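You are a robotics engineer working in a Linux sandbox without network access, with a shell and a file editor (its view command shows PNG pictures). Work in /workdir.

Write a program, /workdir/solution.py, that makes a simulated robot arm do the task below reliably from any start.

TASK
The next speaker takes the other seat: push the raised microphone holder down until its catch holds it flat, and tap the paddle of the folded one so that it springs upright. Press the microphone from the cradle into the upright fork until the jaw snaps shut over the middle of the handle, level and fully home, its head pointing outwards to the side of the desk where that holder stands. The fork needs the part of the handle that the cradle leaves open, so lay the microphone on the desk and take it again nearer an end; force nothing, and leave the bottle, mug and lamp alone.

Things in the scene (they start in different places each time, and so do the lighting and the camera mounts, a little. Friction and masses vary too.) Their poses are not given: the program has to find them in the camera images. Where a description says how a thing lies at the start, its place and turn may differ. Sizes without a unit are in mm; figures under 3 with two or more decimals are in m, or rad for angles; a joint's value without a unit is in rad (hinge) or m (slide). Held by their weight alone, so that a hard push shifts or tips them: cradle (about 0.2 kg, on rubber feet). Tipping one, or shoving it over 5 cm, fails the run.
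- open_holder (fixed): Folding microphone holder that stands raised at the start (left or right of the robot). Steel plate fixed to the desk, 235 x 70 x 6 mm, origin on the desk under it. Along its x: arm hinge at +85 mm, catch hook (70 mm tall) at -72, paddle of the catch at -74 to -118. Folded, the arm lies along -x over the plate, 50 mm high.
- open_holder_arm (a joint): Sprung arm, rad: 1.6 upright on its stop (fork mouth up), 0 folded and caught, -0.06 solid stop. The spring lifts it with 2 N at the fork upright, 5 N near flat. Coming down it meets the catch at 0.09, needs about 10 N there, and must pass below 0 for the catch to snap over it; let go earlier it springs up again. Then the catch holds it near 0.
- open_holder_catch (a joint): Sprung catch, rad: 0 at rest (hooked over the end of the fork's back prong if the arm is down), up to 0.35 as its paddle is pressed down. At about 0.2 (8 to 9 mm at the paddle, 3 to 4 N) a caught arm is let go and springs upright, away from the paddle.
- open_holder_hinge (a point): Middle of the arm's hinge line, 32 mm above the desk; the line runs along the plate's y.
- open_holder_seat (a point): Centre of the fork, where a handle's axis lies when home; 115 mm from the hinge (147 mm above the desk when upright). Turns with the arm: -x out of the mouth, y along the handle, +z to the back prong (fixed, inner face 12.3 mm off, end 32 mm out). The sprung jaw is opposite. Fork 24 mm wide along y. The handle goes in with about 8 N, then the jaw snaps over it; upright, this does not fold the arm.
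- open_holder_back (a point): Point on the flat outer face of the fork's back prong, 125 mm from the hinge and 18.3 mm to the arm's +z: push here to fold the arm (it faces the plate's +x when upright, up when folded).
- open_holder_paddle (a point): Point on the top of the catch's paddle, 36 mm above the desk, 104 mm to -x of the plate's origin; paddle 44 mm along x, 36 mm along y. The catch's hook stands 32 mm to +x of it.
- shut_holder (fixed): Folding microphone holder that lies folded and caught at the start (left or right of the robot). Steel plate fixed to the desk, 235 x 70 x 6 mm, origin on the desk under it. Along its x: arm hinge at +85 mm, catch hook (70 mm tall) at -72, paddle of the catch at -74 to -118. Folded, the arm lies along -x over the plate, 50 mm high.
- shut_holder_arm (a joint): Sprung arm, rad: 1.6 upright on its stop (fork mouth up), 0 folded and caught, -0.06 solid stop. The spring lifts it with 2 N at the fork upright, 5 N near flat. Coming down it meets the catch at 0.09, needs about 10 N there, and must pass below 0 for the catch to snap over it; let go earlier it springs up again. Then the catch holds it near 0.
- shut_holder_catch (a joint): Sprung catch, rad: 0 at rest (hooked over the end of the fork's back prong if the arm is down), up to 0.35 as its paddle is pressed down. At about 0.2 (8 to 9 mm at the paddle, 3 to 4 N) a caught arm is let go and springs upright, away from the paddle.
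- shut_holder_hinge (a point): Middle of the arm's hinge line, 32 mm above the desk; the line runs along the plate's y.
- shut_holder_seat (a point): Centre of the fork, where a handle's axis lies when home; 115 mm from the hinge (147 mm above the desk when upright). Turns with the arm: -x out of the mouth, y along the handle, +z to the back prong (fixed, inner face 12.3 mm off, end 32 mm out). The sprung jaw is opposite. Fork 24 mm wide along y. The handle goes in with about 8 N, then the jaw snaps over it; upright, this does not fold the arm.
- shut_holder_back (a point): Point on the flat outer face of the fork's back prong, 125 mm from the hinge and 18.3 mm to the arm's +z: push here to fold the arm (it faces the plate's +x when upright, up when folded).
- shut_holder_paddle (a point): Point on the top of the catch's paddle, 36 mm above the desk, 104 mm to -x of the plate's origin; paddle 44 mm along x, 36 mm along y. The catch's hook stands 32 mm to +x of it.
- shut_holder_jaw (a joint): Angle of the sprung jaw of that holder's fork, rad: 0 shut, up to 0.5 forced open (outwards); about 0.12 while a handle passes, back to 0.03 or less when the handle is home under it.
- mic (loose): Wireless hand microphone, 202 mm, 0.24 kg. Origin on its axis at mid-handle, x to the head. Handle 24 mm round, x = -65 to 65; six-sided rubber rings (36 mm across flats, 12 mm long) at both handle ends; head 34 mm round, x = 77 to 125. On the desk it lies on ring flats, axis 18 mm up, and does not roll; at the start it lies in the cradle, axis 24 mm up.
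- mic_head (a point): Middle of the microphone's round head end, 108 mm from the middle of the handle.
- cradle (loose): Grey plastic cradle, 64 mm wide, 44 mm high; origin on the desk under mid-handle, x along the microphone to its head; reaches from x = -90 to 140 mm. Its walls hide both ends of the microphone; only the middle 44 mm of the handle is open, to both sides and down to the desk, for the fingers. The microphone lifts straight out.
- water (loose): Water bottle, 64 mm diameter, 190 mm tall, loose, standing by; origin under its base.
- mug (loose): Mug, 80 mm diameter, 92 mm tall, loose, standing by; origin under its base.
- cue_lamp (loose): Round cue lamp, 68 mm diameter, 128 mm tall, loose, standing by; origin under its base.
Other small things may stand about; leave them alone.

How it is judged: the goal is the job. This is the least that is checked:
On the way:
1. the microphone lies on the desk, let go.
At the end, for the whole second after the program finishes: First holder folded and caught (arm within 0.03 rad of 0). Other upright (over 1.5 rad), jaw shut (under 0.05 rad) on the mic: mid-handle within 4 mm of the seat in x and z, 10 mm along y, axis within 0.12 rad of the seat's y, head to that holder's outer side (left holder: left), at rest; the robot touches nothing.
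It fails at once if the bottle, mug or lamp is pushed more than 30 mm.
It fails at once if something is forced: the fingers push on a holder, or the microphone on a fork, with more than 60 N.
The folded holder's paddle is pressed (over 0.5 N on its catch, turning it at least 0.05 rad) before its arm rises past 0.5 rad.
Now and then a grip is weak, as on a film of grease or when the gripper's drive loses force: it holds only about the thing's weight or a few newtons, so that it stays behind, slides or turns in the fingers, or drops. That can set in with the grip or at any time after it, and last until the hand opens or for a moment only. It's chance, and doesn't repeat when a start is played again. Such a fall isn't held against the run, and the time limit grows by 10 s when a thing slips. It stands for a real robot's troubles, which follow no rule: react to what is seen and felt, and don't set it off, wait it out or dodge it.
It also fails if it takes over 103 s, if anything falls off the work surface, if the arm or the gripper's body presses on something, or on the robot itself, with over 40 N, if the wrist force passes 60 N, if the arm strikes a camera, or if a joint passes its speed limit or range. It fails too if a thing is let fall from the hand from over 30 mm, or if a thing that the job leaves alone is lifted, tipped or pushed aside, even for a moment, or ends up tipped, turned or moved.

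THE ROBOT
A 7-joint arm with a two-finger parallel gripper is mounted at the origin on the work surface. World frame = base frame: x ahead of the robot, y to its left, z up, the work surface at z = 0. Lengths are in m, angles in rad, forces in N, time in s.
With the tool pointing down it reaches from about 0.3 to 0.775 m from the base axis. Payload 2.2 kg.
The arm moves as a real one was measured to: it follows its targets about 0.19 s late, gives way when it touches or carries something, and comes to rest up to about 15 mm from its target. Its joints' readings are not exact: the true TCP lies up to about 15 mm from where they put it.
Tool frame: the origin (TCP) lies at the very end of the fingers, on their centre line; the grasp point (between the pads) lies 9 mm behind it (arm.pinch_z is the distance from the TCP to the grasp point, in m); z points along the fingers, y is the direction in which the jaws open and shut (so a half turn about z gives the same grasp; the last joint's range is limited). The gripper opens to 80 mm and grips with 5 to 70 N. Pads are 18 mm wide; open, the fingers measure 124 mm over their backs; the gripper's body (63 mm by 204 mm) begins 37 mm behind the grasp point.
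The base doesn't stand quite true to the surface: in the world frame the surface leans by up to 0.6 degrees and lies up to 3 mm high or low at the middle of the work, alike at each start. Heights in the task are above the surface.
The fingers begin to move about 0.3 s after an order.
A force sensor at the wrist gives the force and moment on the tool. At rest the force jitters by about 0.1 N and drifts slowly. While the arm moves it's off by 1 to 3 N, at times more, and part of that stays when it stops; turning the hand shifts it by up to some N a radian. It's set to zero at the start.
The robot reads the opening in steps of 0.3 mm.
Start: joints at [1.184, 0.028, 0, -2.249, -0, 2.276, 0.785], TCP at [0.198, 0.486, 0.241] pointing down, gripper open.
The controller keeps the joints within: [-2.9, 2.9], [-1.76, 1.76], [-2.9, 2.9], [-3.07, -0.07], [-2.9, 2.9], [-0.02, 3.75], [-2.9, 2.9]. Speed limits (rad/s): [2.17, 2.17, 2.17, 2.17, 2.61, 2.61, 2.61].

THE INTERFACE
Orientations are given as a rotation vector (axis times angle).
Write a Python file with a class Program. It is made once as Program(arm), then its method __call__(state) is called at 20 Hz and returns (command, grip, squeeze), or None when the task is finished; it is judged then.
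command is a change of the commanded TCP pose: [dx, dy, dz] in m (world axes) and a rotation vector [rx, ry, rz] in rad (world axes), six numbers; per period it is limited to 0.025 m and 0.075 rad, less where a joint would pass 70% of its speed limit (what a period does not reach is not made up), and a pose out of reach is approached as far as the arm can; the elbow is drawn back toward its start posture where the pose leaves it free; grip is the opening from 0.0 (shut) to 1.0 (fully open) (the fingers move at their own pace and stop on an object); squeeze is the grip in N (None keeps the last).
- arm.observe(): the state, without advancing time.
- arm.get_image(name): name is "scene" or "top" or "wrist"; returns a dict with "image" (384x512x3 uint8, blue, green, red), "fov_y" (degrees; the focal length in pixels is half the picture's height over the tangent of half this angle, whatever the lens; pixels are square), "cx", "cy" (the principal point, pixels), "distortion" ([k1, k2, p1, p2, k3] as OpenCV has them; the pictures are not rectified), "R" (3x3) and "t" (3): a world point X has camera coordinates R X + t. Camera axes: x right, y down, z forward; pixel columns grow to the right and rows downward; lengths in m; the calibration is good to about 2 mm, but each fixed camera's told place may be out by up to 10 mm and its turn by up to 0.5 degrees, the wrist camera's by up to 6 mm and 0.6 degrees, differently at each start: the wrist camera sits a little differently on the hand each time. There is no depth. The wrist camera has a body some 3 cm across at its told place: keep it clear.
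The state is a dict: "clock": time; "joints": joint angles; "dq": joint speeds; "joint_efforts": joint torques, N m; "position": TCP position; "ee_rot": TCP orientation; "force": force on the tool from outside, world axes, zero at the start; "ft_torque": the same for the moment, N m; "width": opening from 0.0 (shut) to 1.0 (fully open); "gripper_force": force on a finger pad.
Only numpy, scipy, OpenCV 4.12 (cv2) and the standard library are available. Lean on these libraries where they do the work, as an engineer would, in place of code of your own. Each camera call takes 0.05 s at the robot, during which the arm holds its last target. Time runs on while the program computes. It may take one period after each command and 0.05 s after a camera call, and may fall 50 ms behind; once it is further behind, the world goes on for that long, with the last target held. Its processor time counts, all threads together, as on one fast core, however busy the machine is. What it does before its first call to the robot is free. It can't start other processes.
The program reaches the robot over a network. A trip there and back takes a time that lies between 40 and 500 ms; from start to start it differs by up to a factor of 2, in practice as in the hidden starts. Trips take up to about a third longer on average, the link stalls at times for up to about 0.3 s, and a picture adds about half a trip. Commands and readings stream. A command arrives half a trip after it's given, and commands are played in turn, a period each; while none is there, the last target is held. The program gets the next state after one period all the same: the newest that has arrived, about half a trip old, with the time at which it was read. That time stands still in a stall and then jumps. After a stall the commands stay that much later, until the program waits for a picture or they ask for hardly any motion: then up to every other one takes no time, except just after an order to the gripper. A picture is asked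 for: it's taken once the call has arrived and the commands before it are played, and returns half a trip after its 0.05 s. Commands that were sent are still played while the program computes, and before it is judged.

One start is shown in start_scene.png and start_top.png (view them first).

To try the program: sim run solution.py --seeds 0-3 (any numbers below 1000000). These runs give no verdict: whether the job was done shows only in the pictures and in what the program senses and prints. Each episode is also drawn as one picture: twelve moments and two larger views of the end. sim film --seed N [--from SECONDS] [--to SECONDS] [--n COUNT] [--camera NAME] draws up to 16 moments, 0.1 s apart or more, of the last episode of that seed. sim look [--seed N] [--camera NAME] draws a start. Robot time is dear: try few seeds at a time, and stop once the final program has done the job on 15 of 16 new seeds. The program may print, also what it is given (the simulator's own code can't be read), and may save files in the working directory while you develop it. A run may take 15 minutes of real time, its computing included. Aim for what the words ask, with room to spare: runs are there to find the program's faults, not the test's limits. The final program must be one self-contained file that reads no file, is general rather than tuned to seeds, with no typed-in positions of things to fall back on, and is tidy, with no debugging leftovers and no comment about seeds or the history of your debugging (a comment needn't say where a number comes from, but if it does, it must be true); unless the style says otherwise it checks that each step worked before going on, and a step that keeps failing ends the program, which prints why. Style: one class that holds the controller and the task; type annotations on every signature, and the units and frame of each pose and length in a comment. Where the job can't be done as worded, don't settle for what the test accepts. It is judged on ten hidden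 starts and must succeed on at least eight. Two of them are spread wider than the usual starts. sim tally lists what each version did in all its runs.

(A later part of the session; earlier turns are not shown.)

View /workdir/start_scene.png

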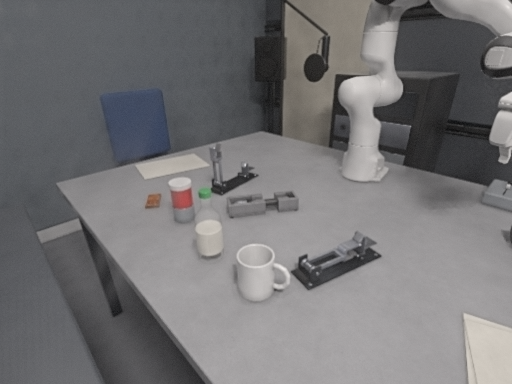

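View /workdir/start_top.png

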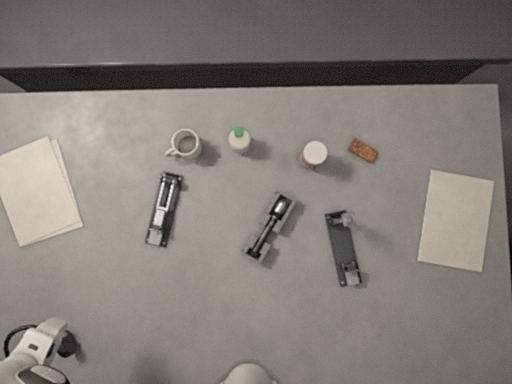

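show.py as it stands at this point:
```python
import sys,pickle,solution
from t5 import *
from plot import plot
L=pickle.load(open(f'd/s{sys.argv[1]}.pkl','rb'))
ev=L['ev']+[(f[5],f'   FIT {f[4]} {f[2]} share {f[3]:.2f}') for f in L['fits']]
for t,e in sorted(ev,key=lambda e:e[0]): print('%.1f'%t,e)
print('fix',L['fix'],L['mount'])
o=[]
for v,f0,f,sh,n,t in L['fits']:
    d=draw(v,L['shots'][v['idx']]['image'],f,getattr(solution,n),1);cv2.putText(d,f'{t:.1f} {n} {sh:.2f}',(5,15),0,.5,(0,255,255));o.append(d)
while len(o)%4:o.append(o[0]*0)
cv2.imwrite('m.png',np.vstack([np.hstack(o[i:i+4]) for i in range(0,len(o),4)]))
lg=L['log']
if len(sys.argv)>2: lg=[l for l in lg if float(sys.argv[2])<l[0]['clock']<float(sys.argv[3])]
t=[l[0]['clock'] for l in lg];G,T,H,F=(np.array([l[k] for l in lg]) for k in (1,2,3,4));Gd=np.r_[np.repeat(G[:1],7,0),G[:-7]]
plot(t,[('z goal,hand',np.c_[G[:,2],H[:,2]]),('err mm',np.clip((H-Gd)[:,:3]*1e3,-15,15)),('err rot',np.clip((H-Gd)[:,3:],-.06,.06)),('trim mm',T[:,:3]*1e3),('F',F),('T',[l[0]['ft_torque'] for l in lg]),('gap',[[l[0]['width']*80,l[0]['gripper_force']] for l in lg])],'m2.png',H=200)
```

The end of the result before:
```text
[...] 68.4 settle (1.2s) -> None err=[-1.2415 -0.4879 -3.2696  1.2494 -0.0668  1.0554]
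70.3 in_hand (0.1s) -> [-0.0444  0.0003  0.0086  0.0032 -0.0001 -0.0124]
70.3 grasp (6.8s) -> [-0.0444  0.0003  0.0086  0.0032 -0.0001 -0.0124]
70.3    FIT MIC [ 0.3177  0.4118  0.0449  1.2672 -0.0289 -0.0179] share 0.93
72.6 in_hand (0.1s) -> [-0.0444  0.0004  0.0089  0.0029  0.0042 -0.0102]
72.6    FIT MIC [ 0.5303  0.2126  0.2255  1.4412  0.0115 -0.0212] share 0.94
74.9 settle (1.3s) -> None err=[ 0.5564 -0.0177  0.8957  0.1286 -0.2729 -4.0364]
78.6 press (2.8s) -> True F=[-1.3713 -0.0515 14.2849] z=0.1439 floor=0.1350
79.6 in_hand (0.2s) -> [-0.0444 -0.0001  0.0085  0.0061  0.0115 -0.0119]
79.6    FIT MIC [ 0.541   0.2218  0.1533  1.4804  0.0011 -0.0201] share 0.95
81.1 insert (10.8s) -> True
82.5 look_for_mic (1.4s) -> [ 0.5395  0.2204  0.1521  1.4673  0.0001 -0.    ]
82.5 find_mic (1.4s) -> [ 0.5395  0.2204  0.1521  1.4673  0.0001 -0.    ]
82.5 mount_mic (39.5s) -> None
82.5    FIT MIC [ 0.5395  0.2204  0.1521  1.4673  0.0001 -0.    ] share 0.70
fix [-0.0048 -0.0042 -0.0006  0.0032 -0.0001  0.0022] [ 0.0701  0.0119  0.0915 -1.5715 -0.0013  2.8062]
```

```bash
cd /workdir && python3 show.py 78 18 34 >/dev/null; sim film --seed 78 --from 52 --to 63 --n 12
```

View /workdir/m.png

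View /workdir/m2.png

```text
picture: /workdir/pics/part_0_78.png
```

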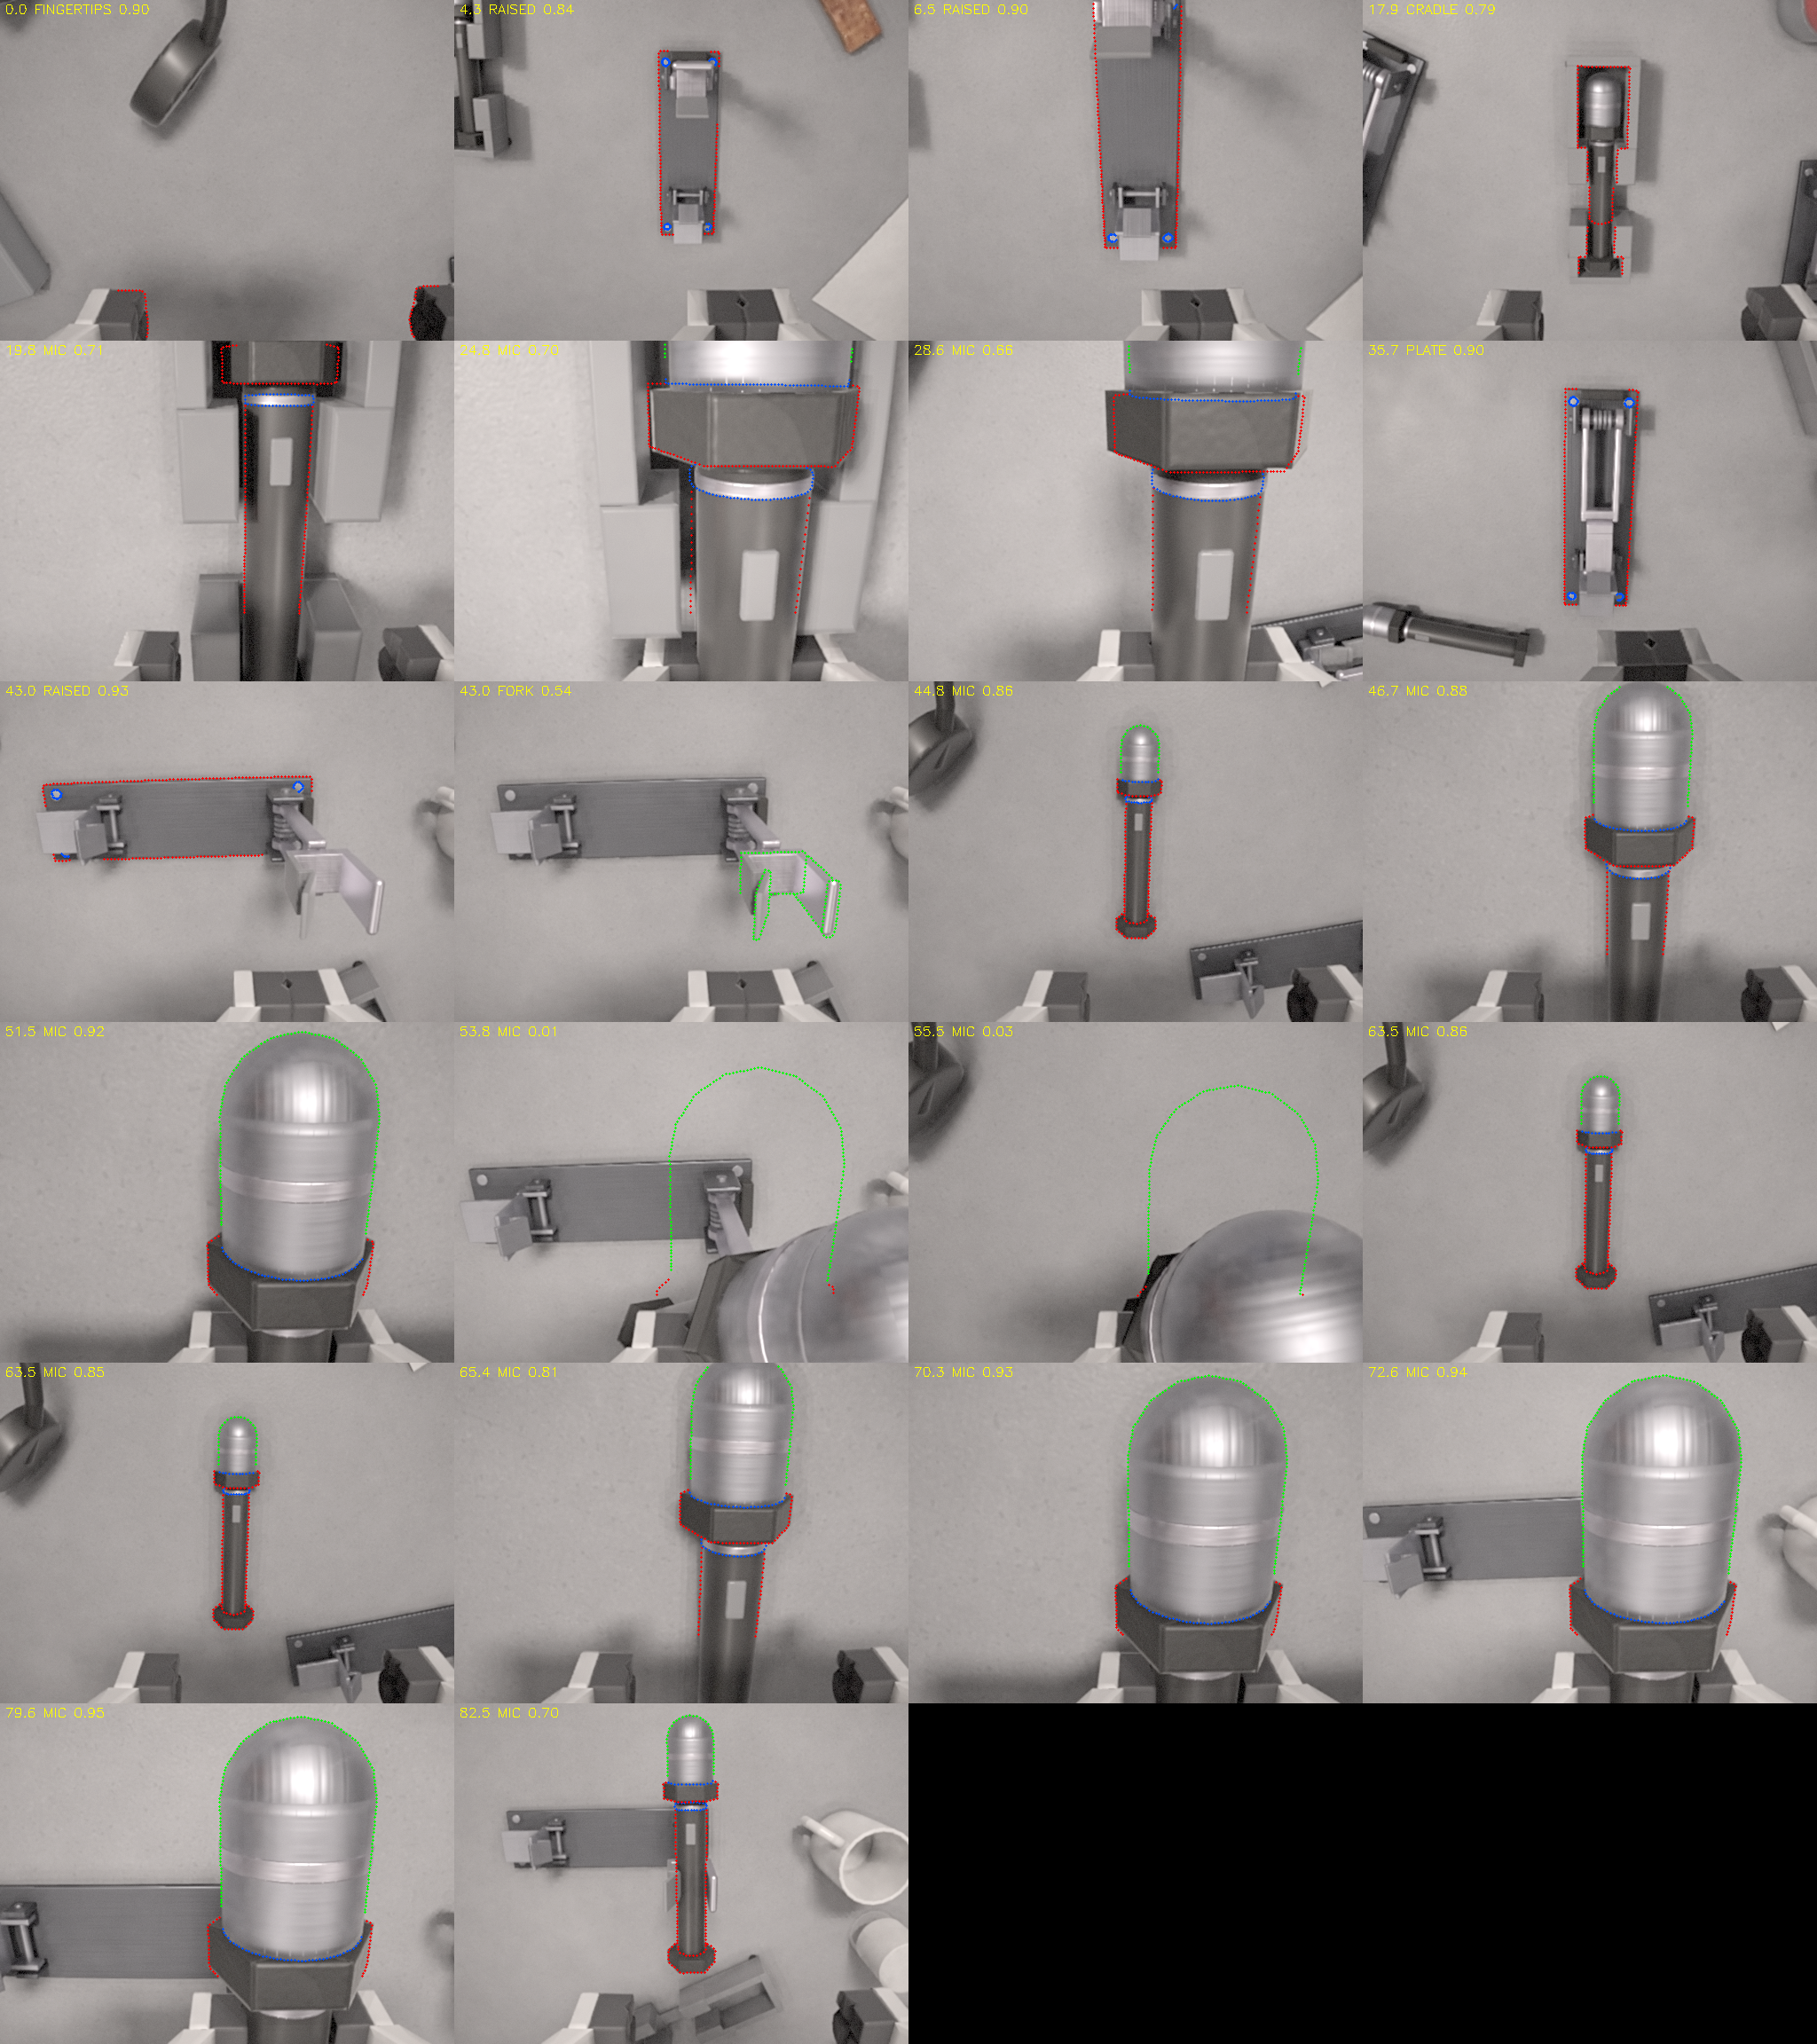

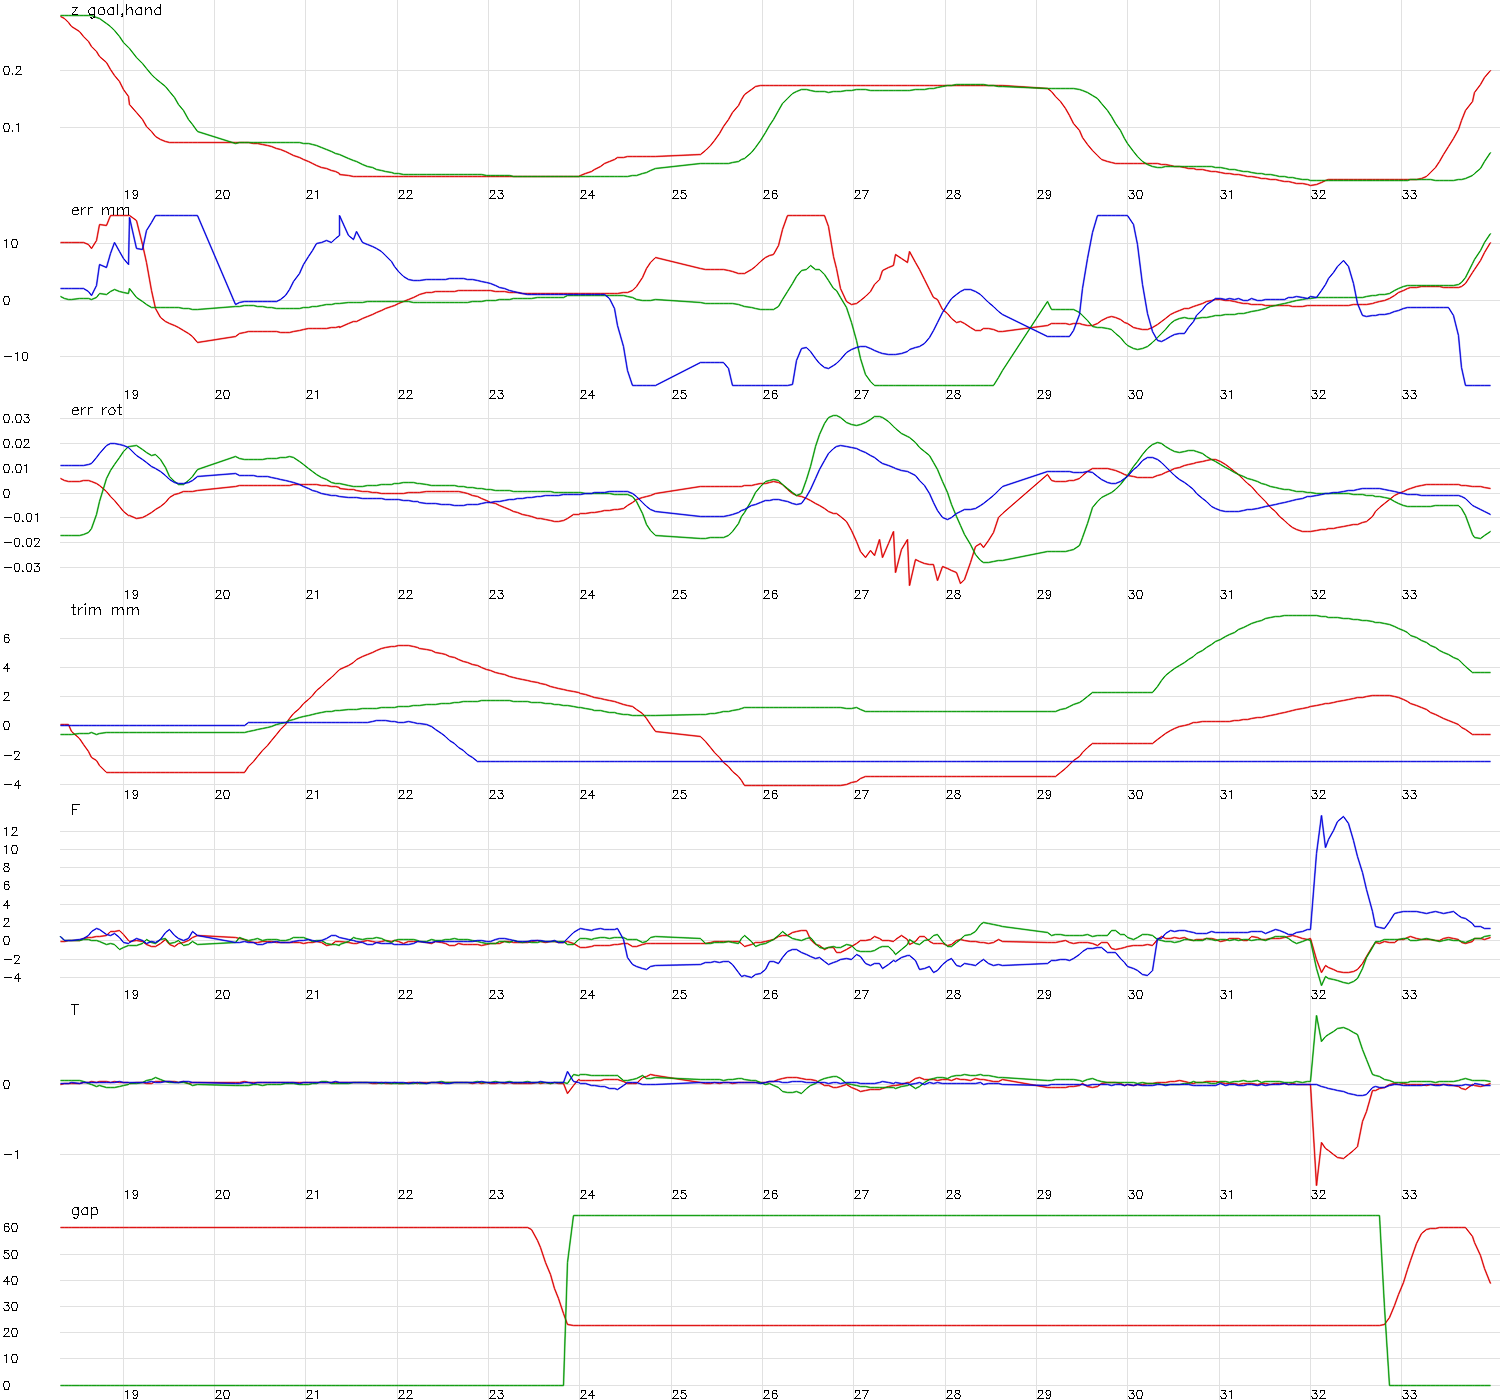

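View /workdir/pics/part_0_78.png

```bash
cd /workdir && python3 show.py 78 50 63 >/dev/null
```

View /workdir/m2.png

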